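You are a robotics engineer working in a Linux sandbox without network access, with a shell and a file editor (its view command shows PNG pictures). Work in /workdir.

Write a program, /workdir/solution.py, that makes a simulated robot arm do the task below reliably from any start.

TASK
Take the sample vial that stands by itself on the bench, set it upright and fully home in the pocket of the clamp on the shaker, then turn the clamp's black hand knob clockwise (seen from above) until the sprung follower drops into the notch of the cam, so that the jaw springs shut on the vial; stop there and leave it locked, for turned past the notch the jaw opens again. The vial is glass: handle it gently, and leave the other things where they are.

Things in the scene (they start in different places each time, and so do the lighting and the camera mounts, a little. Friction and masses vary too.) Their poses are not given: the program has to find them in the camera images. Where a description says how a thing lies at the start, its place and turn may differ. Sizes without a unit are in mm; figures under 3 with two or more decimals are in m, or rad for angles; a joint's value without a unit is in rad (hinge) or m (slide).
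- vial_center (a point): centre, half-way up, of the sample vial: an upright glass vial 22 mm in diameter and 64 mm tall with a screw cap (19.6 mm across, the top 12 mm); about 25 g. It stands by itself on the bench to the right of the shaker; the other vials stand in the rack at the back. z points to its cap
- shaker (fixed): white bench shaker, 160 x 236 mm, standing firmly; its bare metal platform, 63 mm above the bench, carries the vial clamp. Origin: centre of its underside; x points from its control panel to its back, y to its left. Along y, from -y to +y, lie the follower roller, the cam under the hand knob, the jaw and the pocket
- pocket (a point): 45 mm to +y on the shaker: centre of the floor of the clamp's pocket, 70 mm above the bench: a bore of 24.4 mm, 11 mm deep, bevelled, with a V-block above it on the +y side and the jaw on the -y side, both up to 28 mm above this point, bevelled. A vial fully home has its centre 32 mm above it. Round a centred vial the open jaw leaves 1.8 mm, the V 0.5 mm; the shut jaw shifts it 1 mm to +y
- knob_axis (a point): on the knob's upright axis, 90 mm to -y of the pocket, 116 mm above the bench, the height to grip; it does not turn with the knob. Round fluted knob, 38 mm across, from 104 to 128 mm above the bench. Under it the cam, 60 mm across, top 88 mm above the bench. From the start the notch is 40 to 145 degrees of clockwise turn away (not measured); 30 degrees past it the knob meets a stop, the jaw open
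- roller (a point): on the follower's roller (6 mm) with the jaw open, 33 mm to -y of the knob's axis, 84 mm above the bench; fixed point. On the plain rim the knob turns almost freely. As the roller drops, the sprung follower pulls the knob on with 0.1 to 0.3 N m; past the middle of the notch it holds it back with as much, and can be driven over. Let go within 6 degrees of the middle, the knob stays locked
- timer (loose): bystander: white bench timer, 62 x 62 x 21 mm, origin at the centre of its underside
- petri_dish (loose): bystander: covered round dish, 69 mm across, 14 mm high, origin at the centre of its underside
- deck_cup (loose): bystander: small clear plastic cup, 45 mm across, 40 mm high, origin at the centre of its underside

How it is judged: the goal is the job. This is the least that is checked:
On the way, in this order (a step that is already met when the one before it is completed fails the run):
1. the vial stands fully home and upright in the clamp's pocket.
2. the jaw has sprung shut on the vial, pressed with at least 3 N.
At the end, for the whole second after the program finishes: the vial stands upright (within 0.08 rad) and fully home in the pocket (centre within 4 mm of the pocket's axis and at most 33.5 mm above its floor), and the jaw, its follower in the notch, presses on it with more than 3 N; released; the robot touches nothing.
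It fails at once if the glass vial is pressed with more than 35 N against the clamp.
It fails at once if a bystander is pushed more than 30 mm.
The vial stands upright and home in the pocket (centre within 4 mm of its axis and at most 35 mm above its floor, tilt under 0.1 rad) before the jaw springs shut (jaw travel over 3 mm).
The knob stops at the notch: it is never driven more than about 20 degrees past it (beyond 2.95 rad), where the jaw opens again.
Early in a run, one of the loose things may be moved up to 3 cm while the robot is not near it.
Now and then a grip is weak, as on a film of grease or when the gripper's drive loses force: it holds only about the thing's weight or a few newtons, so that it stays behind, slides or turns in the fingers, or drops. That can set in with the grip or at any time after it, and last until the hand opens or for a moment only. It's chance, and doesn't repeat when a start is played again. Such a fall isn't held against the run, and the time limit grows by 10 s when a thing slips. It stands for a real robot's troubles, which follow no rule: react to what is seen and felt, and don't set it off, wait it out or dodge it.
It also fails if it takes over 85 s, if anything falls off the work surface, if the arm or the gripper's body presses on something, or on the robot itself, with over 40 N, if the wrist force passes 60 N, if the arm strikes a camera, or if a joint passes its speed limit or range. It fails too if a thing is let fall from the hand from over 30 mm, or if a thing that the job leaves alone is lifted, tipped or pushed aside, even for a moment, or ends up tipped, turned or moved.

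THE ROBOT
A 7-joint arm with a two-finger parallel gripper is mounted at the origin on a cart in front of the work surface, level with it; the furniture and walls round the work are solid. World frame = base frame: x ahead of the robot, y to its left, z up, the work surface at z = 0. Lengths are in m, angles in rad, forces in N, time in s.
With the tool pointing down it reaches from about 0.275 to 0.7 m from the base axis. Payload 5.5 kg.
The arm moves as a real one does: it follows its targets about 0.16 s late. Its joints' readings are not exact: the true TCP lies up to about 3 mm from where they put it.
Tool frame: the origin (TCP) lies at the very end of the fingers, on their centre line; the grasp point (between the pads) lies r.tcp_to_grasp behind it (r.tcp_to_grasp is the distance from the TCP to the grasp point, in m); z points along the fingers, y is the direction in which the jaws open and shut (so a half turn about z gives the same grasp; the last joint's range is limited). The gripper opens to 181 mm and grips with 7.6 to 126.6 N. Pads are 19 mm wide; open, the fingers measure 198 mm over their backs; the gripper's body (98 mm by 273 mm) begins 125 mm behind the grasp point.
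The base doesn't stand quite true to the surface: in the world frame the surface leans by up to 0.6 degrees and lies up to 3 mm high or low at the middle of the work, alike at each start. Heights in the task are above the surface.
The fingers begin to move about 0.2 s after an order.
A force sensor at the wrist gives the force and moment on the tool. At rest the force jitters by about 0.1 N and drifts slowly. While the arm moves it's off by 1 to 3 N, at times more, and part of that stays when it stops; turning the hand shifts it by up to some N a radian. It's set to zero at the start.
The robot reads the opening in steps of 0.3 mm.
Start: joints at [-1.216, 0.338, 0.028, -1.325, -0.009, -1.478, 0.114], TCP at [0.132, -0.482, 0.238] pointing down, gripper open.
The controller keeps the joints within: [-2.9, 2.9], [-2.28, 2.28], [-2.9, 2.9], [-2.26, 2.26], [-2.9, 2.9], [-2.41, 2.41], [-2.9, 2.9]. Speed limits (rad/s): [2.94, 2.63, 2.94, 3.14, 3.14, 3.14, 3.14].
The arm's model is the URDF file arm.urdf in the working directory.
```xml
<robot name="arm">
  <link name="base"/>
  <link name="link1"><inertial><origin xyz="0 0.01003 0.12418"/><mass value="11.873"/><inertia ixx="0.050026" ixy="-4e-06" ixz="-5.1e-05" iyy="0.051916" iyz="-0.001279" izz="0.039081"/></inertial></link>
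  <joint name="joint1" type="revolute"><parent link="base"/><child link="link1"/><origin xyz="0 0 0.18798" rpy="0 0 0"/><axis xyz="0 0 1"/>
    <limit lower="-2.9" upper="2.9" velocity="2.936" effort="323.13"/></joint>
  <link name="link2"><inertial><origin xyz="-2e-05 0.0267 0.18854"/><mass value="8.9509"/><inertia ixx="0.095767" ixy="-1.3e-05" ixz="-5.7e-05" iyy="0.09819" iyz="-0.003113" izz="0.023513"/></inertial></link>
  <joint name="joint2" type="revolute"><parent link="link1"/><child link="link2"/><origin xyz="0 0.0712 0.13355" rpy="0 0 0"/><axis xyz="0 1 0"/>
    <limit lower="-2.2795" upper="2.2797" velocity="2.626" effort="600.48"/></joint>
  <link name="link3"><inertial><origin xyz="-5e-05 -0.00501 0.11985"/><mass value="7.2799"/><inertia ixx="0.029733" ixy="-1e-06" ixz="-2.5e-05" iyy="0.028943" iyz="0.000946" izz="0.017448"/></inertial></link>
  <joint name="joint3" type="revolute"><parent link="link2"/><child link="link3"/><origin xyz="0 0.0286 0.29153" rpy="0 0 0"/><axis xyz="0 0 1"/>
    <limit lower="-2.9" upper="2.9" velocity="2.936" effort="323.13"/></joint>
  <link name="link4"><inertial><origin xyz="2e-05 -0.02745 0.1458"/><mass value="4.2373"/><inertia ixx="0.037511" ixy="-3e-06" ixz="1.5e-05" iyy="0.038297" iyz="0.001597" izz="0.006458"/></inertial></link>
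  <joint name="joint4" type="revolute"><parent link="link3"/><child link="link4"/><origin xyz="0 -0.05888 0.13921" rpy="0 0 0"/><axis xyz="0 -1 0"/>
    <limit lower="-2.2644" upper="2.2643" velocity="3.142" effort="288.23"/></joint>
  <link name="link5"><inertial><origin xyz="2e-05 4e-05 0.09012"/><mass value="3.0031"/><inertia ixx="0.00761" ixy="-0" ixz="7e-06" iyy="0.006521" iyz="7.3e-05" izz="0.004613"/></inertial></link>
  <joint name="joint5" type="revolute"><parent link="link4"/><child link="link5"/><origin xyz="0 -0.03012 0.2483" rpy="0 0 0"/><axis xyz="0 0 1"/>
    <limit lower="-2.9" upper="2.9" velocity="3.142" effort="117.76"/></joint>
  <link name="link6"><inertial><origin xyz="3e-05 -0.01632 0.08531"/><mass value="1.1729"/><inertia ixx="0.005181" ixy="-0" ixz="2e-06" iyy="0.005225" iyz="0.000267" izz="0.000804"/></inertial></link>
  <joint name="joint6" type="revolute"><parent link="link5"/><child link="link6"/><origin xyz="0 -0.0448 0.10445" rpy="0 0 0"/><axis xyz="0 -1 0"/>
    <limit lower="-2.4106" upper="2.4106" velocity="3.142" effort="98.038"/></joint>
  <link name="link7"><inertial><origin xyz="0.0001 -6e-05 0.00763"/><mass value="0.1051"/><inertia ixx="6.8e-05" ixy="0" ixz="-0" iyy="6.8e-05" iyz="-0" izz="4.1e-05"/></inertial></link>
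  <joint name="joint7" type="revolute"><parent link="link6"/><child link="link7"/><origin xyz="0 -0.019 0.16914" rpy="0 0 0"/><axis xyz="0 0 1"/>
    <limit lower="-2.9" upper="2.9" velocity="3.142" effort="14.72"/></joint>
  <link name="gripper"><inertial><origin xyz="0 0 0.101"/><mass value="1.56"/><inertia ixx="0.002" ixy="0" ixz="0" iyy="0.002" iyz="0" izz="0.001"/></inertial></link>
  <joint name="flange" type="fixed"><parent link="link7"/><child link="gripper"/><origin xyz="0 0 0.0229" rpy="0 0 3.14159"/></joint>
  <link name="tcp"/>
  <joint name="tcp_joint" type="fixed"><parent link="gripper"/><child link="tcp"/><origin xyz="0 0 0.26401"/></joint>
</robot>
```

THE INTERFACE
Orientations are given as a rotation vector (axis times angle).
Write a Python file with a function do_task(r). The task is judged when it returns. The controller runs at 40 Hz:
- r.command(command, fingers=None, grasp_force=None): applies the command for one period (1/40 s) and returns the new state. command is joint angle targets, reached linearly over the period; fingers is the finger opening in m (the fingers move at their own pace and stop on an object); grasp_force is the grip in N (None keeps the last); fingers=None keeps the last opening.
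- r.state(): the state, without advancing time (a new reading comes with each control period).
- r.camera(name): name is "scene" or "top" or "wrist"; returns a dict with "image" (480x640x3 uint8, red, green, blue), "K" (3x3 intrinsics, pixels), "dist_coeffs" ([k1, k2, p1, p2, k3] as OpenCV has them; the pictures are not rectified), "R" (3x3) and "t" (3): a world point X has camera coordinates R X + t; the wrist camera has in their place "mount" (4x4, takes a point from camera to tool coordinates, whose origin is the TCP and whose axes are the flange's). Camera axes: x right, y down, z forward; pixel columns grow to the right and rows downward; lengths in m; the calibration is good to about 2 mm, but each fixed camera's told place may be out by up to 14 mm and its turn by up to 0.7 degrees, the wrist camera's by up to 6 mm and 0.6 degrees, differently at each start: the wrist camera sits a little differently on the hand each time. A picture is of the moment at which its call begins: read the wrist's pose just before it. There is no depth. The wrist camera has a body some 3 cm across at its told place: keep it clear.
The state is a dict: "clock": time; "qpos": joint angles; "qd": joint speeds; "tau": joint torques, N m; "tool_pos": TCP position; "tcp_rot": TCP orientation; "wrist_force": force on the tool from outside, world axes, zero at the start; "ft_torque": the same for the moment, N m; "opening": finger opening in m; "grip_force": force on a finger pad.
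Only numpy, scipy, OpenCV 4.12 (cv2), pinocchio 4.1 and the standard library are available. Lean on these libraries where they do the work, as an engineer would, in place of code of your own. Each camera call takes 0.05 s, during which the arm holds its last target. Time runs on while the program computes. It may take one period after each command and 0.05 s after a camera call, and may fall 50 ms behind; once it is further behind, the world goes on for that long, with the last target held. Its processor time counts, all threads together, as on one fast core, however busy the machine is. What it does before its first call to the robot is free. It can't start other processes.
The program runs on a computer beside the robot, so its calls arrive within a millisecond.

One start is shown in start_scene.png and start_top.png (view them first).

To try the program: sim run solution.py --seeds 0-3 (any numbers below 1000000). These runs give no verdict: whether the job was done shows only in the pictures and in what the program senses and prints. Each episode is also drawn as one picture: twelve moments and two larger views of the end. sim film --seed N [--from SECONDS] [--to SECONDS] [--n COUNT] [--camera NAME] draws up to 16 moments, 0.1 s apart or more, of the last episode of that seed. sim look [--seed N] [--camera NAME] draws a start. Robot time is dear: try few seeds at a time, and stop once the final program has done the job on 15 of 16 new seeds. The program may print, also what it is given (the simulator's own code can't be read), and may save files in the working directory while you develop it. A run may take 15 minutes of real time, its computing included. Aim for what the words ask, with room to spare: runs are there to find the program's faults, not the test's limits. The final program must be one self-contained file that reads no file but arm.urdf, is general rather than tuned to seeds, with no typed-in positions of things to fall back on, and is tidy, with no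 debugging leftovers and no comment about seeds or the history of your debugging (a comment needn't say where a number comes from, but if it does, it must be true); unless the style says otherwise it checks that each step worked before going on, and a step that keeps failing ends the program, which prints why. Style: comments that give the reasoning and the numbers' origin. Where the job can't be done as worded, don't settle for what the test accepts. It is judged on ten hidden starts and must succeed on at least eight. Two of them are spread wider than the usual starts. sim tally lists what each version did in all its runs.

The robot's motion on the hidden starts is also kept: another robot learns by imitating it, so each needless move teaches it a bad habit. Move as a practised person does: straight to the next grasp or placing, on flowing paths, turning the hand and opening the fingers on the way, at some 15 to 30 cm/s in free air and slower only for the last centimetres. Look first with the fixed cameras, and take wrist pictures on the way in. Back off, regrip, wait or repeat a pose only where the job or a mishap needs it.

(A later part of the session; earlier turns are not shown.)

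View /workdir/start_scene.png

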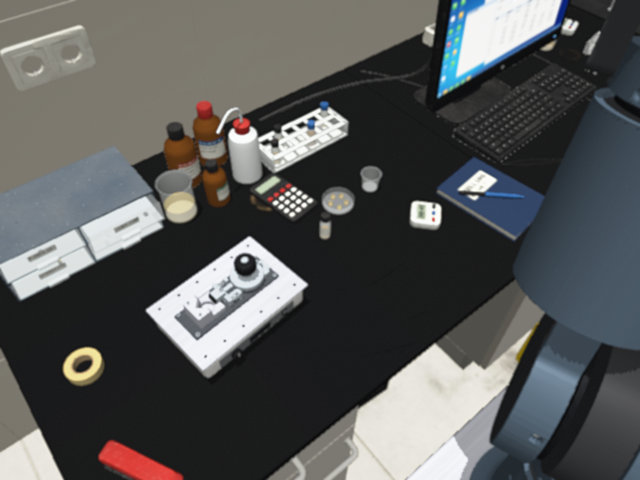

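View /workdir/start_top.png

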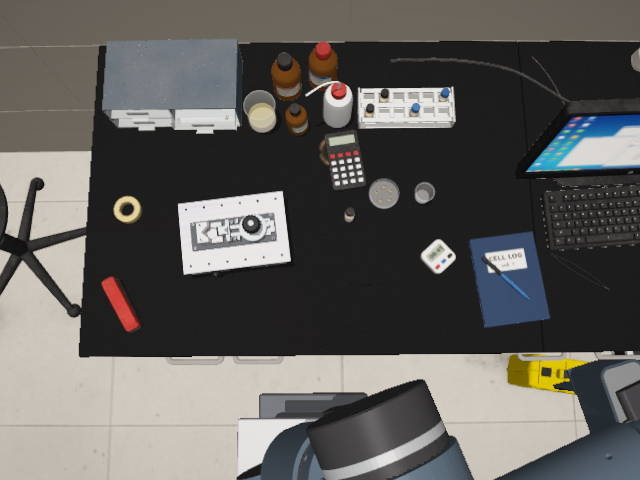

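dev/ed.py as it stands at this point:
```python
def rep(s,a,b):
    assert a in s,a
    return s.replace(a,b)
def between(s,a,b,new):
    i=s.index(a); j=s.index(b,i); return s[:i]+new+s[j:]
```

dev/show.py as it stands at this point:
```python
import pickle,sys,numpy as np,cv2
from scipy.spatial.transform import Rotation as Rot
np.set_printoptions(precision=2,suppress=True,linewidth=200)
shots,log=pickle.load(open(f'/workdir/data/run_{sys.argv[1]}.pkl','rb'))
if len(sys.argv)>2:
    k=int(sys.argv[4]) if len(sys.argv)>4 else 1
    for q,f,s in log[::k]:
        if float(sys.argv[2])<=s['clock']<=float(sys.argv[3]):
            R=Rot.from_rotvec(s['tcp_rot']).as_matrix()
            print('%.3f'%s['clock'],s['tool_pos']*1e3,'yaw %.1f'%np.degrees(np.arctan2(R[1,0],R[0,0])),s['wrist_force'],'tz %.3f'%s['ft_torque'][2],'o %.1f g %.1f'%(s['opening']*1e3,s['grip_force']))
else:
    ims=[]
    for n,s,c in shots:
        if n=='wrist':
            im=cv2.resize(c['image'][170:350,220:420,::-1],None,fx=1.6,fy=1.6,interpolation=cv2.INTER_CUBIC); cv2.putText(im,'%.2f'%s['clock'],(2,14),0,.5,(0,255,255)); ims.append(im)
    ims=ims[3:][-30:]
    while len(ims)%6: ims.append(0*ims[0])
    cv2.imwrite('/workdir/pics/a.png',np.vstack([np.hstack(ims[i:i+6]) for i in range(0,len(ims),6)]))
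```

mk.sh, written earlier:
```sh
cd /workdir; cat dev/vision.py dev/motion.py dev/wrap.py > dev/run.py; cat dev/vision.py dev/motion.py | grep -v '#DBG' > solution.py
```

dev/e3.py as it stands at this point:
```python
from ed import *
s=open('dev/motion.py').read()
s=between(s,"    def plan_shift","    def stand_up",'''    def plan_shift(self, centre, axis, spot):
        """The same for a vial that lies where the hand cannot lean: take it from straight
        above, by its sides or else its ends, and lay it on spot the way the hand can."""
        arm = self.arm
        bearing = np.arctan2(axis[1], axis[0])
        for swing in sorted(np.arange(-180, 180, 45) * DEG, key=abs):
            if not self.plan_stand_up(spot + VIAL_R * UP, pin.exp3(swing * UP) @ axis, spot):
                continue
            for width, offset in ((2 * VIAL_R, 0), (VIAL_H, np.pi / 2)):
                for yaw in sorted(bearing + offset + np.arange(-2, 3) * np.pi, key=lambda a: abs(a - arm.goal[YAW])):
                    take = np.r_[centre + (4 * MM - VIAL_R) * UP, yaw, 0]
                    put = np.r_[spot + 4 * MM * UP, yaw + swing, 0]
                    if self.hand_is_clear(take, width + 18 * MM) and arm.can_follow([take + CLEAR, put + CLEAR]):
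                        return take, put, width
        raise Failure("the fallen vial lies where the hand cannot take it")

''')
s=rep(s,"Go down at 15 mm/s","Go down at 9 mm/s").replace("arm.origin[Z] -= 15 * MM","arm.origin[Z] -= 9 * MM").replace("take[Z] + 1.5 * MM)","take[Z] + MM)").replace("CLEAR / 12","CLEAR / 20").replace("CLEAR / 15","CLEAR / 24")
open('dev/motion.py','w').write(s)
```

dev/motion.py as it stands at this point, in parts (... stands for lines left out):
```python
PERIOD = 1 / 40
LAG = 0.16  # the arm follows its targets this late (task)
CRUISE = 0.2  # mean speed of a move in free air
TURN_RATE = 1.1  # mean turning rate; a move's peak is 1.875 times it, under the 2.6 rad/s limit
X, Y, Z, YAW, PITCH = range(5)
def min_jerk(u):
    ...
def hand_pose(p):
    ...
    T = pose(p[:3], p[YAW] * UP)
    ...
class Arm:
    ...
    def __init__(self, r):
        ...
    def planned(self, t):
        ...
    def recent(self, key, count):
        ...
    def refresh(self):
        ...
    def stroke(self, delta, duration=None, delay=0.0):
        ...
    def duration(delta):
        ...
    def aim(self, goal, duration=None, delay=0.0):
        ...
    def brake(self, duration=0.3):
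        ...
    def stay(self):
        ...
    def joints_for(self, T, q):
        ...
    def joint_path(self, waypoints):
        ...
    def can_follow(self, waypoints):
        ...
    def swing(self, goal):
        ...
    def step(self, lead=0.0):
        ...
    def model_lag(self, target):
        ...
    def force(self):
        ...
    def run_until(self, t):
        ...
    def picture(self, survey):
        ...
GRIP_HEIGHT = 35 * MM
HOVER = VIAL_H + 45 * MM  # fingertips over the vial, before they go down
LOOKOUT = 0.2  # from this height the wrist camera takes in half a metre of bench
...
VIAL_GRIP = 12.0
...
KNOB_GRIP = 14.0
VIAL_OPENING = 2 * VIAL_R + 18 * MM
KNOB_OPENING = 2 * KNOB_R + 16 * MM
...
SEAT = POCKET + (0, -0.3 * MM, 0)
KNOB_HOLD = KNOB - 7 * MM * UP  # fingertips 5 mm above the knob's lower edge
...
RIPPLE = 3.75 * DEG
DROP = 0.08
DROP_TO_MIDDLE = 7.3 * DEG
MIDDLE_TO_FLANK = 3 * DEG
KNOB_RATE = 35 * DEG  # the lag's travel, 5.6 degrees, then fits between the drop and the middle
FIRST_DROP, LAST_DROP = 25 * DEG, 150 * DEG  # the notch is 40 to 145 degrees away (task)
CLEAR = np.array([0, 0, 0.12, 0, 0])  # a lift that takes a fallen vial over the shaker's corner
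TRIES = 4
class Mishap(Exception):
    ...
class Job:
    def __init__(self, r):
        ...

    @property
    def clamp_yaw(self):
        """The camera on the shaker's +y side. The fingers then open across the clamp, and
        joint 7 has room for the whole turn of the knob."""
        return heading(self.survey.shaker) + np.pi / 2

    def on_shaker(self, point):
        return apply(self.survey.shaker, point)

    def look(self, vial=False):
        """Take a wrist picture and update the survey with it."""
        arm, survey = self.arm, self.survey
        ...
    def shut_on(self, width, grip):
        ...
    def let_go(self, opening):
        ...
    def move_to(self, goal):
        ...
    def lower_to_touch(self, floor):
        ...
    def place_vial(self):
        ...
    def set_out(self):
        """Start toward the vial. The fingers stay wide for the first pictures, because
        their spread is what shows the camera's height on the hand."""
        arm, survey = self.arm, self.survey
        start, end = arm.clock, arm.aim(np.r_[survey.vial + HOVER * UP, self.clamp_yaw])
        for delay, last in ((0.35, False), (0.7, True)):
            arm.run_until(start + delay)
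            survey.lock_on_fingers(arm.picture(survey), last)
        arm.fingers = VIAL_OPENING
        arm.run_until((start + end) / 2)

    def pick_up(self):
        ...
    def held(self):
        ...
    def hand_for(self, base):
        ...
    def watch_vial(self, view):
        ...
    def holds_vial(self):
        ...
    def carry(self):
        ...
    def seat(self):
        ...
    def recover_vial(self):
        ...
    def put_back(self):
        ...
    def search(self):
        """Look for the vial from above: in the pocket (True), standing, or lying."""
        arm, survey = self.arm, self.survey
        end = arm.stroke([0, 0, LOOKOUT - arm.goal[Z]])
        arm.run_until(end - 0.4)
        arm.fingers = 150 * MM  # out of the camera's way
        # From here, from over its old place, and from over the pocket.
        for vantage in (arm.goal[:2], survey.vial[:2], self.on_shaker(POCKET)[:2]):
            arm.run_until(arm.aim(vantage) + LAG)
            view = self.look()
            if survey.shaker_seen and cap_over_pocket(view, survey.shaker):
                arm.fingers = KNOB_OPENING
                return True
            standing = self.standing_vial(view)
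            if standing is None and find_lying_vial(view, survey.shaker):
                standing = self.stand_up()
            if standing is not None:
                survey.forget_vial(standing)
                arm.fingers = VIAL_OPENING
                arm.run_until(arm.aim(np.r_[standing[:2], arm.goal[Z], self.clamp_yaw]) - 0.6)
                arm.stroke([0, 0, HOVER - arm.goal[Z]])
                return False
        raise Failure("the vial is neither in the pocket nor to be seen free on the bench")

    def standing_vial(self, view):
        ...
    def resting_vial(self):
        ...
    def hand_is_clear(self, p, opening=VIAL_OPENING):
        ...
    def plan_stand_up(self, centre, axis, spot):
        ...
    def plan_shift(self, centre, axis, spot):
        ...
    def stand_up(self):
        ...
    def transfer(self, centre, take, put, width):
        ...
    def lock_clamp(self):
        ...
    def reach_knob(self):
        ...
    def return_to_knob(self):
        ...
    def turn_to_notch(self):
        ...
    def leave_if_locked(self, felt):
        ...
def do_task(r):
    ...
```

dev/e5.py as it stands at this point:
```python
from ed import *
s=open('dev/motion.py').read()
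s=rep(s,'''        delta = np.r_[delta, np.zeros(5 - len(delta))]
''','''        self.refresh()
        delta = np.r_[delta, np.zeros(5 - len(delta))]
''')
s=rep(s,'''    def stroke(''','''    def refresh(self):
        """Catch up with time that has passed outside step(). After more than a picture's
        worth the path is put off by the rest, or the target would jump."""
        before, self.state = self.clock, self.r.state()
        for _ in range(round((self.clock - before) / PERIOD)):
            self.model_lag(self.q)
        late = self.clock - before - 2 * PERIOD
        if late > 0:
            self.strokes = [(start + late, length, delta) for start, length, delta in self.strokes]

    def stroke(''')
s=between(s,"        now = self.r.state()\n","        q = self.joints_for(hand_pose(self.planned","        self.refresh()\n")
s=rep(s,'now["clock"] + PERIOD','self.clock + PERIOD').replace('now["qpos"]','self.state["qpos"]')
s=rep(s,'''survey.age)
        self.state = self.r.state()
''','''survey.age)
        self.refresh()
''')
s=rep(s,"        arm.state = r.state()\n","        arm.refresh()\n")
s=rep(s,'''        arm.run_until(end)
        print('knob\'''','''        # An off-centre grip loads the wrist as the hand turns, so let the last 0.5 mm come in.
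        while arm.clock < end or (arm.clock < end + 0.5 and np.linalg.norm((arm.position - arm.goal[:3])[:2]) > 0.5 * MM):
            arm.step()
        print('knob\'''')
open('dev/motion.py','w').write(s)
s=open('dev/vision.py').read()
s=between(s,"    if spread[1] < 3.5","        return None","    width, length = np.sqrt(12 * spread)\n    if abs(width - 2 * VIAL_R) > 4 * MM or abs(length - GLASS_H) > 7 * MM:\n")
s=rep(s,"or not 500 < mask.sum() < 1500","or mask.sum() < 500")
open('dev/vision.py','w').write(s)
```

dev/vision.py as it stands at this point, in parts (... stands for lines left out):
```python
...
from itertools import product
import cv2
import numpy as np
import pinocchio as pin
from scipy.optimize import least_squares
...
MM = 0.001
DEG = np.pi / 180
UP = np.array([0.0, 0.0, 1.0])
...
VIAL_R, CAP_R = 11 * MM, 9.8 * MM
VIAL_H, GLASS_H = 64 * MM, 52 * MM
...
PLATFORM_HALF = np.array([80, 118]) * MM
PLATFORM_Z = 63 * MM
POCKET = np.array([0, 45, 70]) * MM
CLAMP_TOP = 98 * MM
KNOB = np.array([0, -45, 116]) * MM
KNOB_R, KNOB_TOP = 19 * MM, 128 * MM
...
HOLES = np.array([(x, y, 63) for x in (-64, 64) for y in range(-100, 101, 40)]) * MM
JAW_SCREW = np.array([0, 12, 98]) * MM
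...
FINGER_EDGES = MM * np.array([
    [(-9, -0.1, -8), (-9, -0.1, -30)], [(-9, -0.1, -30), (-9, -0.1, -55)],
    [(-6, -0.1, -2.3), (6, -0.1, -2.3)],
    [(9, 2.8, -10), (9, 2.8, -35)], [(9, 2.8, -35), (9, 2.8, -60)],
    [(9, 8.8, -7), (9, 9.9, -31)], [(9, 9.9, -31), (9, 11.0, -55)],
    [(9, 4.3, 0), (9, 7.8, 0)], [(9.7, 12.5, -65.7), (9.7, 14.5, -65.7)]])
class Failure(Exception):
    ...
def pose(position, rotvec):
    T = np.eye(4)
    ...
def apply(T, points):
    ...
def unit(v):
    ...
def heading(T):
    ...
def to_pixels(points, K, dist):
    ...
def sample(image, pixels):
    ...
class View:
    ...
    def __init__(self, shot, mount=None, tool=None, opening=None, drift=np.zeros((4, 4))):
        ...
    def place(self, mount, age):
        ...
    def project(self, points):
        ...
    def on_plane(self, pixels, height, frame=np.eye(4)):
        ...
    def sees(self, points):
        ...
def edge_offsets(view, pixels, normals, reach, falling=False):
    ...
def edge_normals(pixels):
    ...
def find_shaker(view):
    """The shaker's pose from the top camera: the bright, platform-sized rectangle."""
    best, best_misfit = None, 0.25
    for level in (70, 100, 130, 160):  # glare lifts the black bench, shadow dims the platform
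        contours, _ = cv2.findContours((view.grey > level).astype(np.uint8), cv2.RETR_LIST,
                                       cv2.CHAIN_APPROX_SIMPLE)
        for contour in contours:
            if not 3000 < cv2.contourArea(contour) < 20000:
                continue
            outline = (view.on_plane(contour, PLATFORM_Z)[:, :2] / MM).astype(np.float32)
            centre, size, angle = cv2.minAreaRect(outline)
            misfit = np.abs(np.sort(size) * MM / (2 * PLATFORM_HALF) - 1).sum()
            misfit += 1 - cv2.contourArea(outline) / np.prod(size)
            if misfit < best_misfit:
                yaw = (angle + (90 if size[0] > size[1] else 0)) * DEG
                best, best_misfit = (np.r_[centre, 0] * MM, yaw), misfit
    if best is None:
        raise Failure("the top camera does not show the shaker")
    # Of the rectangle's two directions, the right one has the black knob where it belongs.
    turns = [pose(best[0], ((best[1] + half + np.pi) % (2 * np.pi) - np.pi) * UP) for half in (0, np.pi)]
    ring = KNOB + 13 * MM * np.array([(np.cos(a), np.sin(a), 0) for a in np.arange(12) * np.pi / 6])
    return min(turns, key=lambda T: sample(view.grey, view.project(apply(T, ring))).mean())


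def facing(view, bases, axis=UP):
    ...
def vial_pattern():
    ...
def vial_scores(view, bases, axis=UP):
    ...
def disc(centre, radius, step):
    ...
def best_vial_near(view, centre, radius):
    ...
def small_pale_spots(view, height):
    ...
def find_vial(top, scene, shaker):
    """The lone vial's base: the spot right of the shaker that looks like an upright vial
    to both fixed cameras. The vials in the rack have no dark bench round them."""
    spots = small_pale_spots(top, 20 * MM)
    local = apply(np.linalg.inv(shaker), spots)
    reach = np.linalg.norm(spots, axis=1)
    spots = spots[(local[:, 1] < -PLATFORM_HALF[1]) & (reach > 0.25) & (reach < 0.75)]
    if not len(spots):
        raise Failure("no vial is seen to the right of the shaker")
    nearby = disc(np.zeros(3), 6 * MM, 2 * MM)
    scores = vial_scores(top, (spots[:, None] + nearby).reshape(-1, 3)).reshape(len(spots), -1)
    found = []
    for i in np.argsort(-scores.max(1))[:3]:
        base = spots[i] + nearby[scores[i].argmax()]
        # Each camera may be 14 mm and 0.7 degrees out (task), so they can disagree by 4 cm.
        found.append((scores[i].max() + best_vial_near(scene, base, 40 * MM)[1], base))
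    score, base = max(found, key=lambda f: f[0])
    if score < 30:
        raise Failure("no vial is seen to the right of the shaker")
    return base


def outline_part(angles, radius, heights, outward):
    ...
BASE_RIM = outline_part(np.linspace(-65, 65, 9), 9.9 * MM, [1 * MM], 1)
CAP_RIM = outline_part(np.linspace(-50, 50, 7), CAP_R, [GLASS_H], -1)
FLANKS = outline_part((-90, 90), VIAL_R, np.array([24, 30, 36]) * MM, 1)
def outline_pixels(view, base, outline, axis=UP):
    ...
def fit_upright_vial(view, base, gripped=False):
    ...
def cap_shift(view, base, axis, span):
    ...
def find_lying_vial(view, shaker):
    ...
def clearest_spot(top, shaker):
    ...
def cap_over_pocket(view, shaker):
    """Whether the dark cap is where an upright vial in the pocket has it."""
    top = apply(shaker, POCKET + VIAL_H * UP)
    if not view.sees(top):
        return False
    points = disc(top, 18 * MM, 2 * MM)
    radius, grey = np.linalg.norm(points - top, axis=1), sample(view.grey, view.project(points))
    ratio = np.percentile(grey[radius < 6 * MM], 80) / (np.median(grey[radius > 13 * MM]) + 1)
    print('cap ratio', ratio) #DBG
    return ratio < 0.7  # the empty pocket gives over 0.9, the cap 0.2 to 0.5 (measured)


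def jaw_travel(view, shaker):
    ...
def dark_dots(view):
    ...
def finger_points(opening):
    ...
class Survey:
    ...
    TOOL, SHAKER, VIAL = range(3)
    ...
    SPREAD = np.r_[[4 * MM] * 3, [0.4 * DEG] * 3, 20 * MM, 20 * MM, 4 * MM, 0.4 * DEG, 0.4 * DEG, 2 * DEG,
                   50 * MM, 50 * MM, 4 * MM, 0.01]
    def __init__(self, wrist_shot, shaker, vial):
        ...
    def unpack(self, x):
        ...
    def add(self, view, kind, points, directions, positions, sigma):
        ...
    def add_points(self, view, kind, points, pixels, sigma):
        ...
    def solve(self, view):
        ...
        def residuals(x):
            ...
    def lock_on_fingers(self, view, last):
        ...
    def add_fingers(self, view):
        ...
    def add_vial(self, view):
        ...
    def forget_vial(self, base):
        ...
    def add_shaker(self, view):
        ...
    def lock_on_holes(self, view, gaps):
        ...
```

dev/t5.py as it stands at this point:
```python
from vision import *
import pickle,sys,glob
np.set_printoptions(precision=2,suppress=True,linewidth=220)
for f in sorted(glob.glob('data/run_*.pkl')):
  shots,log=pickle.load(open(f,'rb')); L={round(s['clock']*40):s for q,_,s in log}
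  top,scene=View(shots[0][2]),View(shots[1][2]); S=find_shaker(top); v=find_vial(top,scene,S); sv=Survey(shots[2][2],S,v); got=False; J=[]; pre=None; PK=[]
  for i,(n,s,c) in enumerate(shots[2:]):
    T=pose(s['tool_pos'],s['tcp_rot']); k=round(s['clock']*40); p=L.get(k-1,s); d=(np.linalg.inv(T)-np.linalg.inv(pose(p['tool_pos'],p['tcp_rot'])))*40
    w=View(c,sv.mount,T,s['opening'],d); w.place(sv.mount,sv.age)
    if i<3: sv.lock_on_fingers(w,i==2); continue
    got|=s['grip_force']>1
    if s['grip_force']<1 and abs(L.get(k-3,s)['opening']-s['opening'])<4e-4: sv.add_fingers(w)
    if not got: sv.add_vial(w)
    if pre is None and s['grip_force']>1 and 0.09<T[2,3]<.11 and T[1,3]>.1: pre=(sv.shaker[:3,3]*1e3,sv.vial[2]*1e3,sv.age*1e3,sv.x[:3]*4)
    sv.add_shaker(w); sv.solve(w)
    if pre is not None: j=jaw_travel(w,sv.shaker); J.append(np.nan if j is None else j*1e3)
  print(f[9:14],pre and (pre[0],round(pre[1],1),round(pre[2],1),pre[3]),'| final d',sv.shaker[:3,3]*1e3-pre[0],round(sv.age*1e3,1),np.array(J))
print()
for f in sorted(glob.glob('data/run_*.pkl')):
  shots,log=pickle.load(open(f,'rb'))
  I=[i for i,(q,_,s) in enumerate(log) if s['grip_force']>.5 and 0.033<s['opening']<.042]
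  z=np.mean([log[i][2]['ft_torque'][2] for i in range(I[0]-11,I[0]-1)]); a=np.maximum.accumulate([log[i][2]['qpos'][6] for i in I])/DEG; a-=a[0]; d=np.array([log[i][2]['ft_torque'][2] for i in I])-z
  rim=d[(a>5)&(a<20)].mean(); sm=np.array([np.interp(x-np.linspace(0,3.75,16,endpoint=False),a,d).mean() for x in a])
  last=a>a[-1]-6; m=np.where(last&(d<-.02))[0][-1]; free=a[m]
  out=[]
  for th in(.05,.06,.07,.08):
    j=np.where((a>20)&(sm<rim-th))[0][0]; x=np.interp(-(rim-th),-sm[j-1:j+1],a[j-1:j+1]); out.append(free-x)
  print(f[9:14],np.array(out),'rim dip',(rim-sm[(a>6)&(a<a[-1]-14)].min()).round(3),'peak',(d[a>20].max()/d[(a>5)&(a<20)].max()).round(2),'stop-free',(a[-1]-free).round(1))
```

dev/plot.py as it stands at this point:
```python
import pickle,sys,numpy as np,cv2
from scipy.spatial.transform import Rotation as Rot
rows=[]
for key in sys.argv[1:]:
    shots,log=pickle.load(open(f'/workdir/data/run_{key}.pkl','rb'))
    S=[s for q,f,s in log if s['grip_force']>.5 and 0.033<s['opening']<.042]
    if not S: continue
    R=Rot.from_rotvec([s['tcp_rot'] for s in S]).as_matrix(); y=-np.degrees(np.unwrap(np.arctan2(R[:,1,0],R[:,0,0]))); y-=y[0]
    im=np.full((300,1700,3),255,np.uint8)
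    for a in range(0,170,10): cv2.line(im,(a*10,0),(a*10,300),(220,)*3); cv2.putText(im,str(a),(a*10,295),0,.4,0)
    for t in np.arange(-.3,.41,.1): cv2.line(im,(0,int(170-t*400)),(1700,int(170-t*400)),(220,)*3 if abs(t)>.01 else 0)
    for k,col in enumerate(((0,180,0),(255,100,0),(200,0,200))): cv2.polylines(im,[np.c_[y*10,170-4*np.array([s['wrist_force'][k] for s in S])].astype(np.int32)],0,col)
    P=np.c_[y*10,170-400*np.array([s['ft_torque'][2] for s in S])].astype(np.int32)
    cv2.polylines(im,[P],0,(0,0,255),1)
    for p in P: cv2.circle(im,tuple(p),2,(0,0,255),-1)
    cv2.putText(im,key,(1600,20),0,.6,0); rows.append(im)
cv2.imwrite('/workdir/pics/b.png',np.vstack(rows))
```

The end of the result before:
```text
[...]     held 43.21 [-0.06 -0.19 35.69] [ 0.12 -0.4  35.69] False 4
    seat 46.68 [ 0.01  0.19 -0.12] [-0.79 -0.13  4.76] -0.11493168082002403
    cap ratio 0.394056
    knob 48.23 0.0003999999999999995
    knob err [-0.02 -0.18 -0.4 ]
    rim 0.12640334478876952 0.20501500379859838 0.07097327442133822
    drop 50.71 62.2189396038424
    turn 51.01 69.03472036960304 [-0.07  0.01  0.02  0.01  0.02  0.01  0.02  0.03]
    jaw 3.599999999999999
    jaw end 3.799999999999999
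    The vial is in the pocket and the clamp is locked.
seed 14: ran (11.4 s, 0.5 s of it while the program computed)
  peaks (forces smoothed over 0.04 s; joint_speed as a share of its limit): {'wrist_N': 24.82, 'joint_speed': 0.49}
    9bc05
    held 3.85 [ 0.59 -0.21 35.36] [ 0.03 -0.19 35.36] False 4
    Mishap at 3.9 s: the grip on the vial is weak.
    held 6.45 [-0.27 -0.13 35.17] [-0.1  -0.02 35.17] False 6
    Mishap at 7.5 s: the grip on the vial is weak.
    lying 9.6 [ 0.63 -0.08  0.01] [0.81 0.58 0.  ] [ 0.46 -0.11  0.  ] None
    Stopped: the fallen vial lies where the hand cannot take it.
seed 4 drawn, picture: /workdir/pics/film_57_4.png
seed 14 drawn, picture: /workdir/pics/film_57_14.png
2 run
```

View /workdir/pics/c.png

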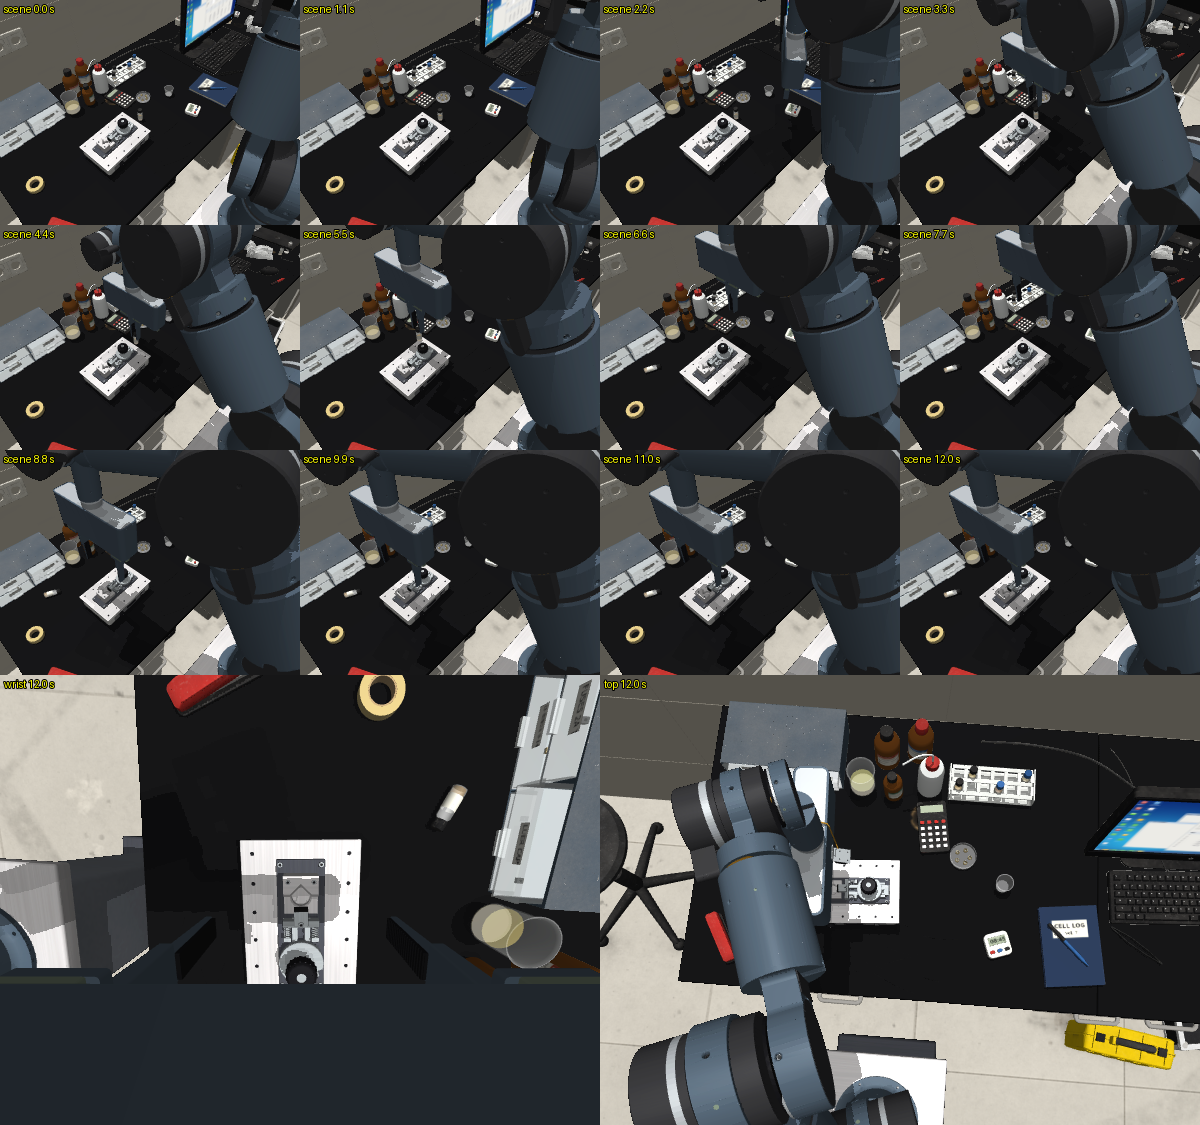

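```bash
cd /workdir; cat > dev/e6.py <<'E'
from ed import *
s=open('dev/motion.py').read()
s=rep(s,"    def on_shaker(",'''    def yaw_at(self, vial):
        """The same yaw at the vial, so that it is carried without a turn, as far as joint 7
        (2.9 rad from the arm's plane) allows."""
        return min(self.clamp_yaw, np.arctan2(vial[1], vial[0]) + 2.55)

    def on_shaker(''')
s=rep(s,"survey.vial + HOVER * UP, self.clamp_yaw]","survey.vial + HOVER * UP, self.yaw_at(survey.vial)]")
s=rep(s,"np.r_[standing[:2], arm.goal[Z], self.clamp_yaw]","np.r_[standing[:2], arm.goal[Z], self.yaw_at(standing)]")
open('dev/motion.py','w').write(s)
s=open('dev/vision.py').read()
s=rep(s,'''(70, 100, 130, 160):  # glare lifts the black bench, shadow dims the platform
        contours, _ = cv2.findContours((view.grey > level).astype(np.uint8), cv2.RETR_LIST,
                                       cv2.CHAIN_APPROX_SIMPLE)''','''(50, 75, 100, 130, 160):  # glare lifts the black bench, shadow dims the platform
        # Opening the mask parts the platform from a pale neighbour that touches its corner.
        mask = cv2.morphologyEx((view.grey > level).astype(np.uint8), cv2.MORPH_OPEN, np.ones((3, 3), np.uint8))
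        contours, _ = cv2.findContours(mask, cv2.RETR_LIST, cv2.CHAIN_APPROX_SIMPLE)''')
s=rep(s,"[:3]:\n        base = spots","[:6]:\n        base = spots")
s=rep(s,"    score, base = max(found,","    print('cands', np.sort([f[0] for f in found])[::-1]) #DBG\n    score, base = max(found,")
s=rep(s,"gives over 0.9,","gives over 0.8,")
open('dev/vision.py','w').write(s)
E
python dev/e6.py; sh dev/mk.sh; cat > dev/t8.py <<'E'
from vision import *
import pickle,glob
np.set_printoptions(precision=0,suppress=True,linewidth=160)
for f in sorted(glob.glob('data/start_*.pkl'))+sorted(glob.glob('data/run_*.pkl')):
    d=pickle.load(open(f,'rb')); a,b=(d['top'],d['scene']) if 'start' in f else (d[0][0][2],d[0][1][2])
    top,scene=View(a),View(b); S=find_shaker(top); print(S[:2,3]*1e3,round(heading(S)/DEG),end=' '); find_vial(top,scene,S)
E
python dev/t8.py; python dev/show.py 9bc05 3.7 6.5 4; sim run dev/run.py --seeds 20-23 | grep -v -e printed -e drawn
cat > dev/sp.py <<'E'
import pickle,sys,numpy as np,cv2
rows=[]
for key in sys.argv[1:]:
    shots,log=pickle.load(open(f'/workdir/data/run_{key}.pkl','rb')); S=[s for q,f,s in log]
    t=np.array([s['clock'] for s in S]); P=np.array([s['tool_pos'] for s in S]); v=np.linalg.norm(np.gradient(P,t,axis=0),axis=1)
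    im=np.full((260,1700,3),255,np.uint8)
    for a in range(17): cv2.line(im,(a*100,0),(a*100,260),(220,)*3); cv2.putText(im,str(a),(a*100,255),0,.4,0)
    for y in range(5): cv2.line(im,(0,240-y*50),(1700,240-y*50),(220,)*3)
    for y,c in((v*500,(0,0,255)),(P[:,2]*1000,(255,0,0)),([s['opening']*1000 for s in S],(0,160,0)),([np.linalg.norm(s['wrist_force'])*5 for s in S],(0,0,0)),([abs(s['qd'][6])*100 for s in S],(200,0,200))):
        cv2.polylines(im,[np.c_[t*100,240-np.array(y)].astype(np.int32)],0,c)
    rows.append(im)
cv2.imwrite('/workdir/pics/b.png',np.vstack(rows))
E
python dev/sp.py $(ls -t data/run_*.pkl | head -4 | cut -c10-14)
```

View /workdir/pics/b.png

```text
[587. 125.] 20 cands [155. 114.  48.  44.  41.  26.]
[533. 208.] -5 cands [223. 117.  56.  39.  35.  18.]
[547. 208.] -4 cands [217. 109.  62.  44.  20.  16.]
[596. 156.] -9 cands [228. 142. 106.  67.  48.  22.]
[544. 134.] 10 cands [174. 106.  56.  54.  44.  25.]
[574. 117.] 13 cands [211. 122.  63.  60.  48.  28.]
[582. 187.] -19 cands [217. 112.  62.  52.  44.  23.]
[583. 148.] 15 cands [218. 148. 105.  58.  54.  25.]
[521. 149.] -19 cands [246. 107.  45.  24.  14.  12.]
[549. 212.] -13 cands [170. 101.  64.  47.  39.  33.]
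[546. 132.] 1 cands [219.  71.  69.  57.  49.  22.]
[578. 195.] -18 cands [163. 157. 102.  40.  39.  23.]
[575. 198.] -11 cands [184. 103.  63.  55.  28.  17.]
[533. 168.] -11 cands [186.  99.  66.  62.  51.  21.]
[561. 130.] -16 cands [249. 117.  42.  25.  22.  20.]
[548. 110.] 4 cands [193. 100.  50.  40.  40.  39.]
[583. 120.] -9 cands [144.  98.  65.  58.  16.  15.]
[596. 156.] -9 cands [228. 143. 106.  67.  48.  22.]
[554. 220.] 18 cands [231. 128.  69.  64.  51.  32.]
[562. 177.] -15 cands [177. 135. 101.  57.  51.  46.]
[582. 187.] -19 cands [218. 112.  62.  51.  44.  23.]
[583. 121.] -20 cands [225. 134.  97.  50.  35.  22.]
[583. 148.] 15 cands [220. 148. 105.  58.  54.  24.]
[521. 149.] -19 cands [247. 107.  45.  24.  13.  12.]
[549. 212.] -13 cands [170. 101.  64.  47.  39.  33.]
[591.  92.] -4 cands [223. 112.  79.  69.  65.  45.]
[578. 195.] -18 cands [163. 156. 102.  40.  39.  23.]
[535. 206.] -5 cands [197.  99.  55.  42.  30.  19.]
3.725 [ 557.21 -237.99   35.06] yaw 105.1 [-0.01  0.17 -0.2 ] tz 0.003 o 20.7 g 12.1
3.875 [ 557.23 -237.96   35.06] yaw 105.2 [-0.12  0.26 -0.06] tz -0.006 o 20.7 g 12.0
4.025 [ 557.23 -237.94   35.06] yaw 105.2 [-0.2   0.3  -0.14] tz -0.015 o 21.3 g 0.6
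4.125 [ 556.87 -237.82   35.06] yaw 105.2 [ 0.27  0.31 -0.09] tz -0.002 o 21.3 g 0.6
4.225 [ 554.85 -237.18   35.06] yaw 105.2 [-0.07  0.57  0.05] tz -0.001 o 21.3 g 0.6
4.325 [ 555.31 -237.34   35.61] yaw 105.2 [ 0.01  0.41 -0.21] tz -0.006 o 21.3 g 0.6
4.425 [ 556.84 -237.84   36.45] yaw 105.2 [ 0.43  0.35 -0.34] tz 0.008 o 21.3 g 0.6
4.525 [ 557.01 -237.9    36.7 ] yaw 105.1 [-0.04  0.43 -0.21] tz -0.004 o 21.3 g 0.6
4.625 [ 557.35 -238.02   37.47] yaw 105.2 [ 0.04  0.35 -0.47] tz -0.008 o 20.4 g 12.0
4.725 [ 557.44 -238.04   37.66] yaw 105.2 [ 0.13  0.34 -0.57] tz -0.014 o 20.4 g 12.0
4.825 [ 557.44 -238.04   37.66] yaw 105.2 [ 0.22  0.43 -0.41] tz -0.005 o 20.4 g 12.0
4.925 [ 559.07 -238.55   37.66] yaw 105.2 [ 0.43  0.44 -0.65] tz -0.010 o 20.4 g 12.0
5.025 [ 559.95 -238.81   37.3 ] yaw 105.1 [-0.05  0.23  0.03] tz -0.013 o 20.4 g 12.0
5.125 [ 559.33 -238.64   36.13] yaw 105.1 [ 2.86  0.34 25.98] tz -0.009 o 20.4 g 12.0
5.225 [ 559.3  -238.62   36.03] yaw 105.1 [ 2.67  0.2  20.78] tz -0.013 o 20.7 g 12.0
5.325 [ 558.49 -238.35   36.47] yaw 105.1 [-0.32  0.43 -0.37] tz -0.015 o 25.2 g 0.0
5.525 [ 558.84 -238.5    36.55] yaw 105.1 [ 0.37 -0.12 -0.42] tz -0.001 o 39.8 g 0.0
5.625 [ 559.12 -238.6    36.46] yaw 105.1 [ 0.28 -0.02 -0.85] tz -0.006 o 39.8 g 0.0
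5.725 [ 559.32 -238.51   36.38] yaw 105.1 [ 0.37  0.03 -0.55] tz 0.002 o 40.1 g 0.0
5.825 [ 559.52 -238.05   36.37] yaw 105.2 [ 0.15 -0.23 -0.65] tz 0.015 o 40.1 g 0.0
5.925 [ 559.6  -237.86   36.38] yaw 105.2 [ 0.18 -0.04 -0.44] tz 0.007 o 40.1 g 0.0
6.025 [ 558.99 -237.66   36.05] yaw 105.1 [ 0.37 -0.05  0.02] tz -0.005 o 40.1 g 0.0
6.125 [ 557.44 -237.16   35.78] yaw 105.1 [-0.17  0.3  -0.42] tz 0.001 o 40.1 g 0.0
6.225 [ 557.9  -237.31   36.68] yaw 105.1 [ 0.42  0.37 -0.22] tz -0.001 o 28.3 g 0.0
6.325 [ 558.41 -237.47   36.94] yaw 105.1 [-0.34  0.44  0.09] tz -0.013 o 20.4 g 12.1
6.475 [ 558.41 -237.47   36.94] yaw 105.1 [-0.07  0.43  0.05] tz -0.007 o 20.4 g 12.0
seed 20: ran (16.17 s, 0.05 s of it while the program computed)
  peaks (forces smoothed over 0.04 s; joint_speed as a share of its limit): {'wrist_N': 14.26, 'joint_speed': 0.48}
    cb2b1
    cands [219.33  70.68  68.75  57.22  49.45  21.71]
    held 4.2 [ 1.48 -0.1  35.43] [ 0.4  -0.2  35.43] False 3
    seat 8.45 [ 0.08  0.16 -1.1 ] [-0.46 -0.37  4.31] -1.0998284903402378
    cap ratio 0.3681298
    knob 9.97 0.0001999999999999993
    knob err [ 0.15  0.11 -0.56]
    rim 0.12980706584458693 0.20078320217435053 0.06561926689041912
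    drop 13.4 95.614285829216
    turn 13.68 102.32223680211781 [-0.04 -0.03  0.03  0.03  0.03  0.03  0.04  0.04]
    jaw 3.9999999999999982
    jaw end 3.799999999999999
    The vial is in the pocket and the clamp is locked.
seed 21: ran (15.32 s)
  peaks (forces smoothed over 0.04 s; joint_speed as a share of its limit): {'wrist_N': 14.35, 'joint_speed': 0.51}
    77ff9
    cands [173.66 105.8   55.96  53.61  43.98  25.73]
    held 3.77 [ 0.48 -0.36 35.52] [ 0.32 -0.53 35.52] False 4
    seat 8.25 [ 0.02  0.2  -0.72] [-0.99  0.34  6.25] -0.7170835242812784
    cap ratio 0.31954426
    knob 9.78 0.0001999999999999993
    knob err [ 0.18  0.08 -0.49]
    rim 0.1362067971576894 0.22358502349845588 0.052898610974738844
    drop 12.62 75.48519561916275
    turn 12.88 81.92252684970329 [-0.04 -0.06 -0.06 -0.07  0.    0.01  0.01  0.03]
    jaw 3.599999999999999
    jaw end 3.3999999999999986
    The vial is in the pocket and the clamp is locked.
seed 22: ran (15.33 s, 0.06 s of it while the program computed)
  peaks (forces smoothed over 0.04 s; joint_speed as a share of its limit): {'wrist_N': 27.07, 'joint_speed': 0.47}
    fbb89
    cands [199.96  98.15  50.6   29.92  22.58  19.21]
    held 3.75 [ 0.49 -0.31 35.54] [ 0.13 -0.47 35.54] False 4
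    seat 7.72 [ 0.03  0.15 -0.75] [-0.51 -0.02  3.12] -0.7389885482760455
    cap ratio 0.37951258
    knob 9.25 0.0003999999999999995
    knob err [ 0.24 -0.08 -0.66]
    rim 0.13795590012100584 0.21362891189262057 0.06789827865685749
    drop 12.53 90.2160479889429
    turn 12.82 97.17543015385746 [-0.03  0.04  0.04  0.05  0.06  0.05  0.06  0.05]
    jaw 3.9999999999999982
    jaw end 3.599999999999999
    The vial is in the pocket and the clamp is locked.
seed 23: ran (14.52 s, 0.05 s of it while the program computed)
  peaks (forces smoothed over 0.04 s; joint_speed as a share of its limit): {'wrist_N': 18.36, 'joint_speed': 0.38}
    c4990
    cands [268.89 105.16  47.16  41.38  31.8   22.48]
    held 3.42 [ 0.61 -0.37 35.74] [-0.   -0.81 35.74] False 4
    seat 7.5 [-0.01  0.36 -1.19] [-0.59  0.18  6.19] -1.172568334689636
    cap ratio 0.43453088
    knob 9.03 0.0001999999999999993
    knob err [ 0.1  -0.05 -0.36]
    rim 0.13177430863230677 0.20435553114261387 0.061449645922342325
    drop 11.75 71.09453986183763
    turn 12.03 77.97476262873003 [-0.02 -0.03  0.03  0.06  0.04  0.04  0.06  0.05]
    jaw 3.9999999999999982
    jaw end 3.599999999999999
    The vial is in the pocket and the clamp is locked.
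4 run
```

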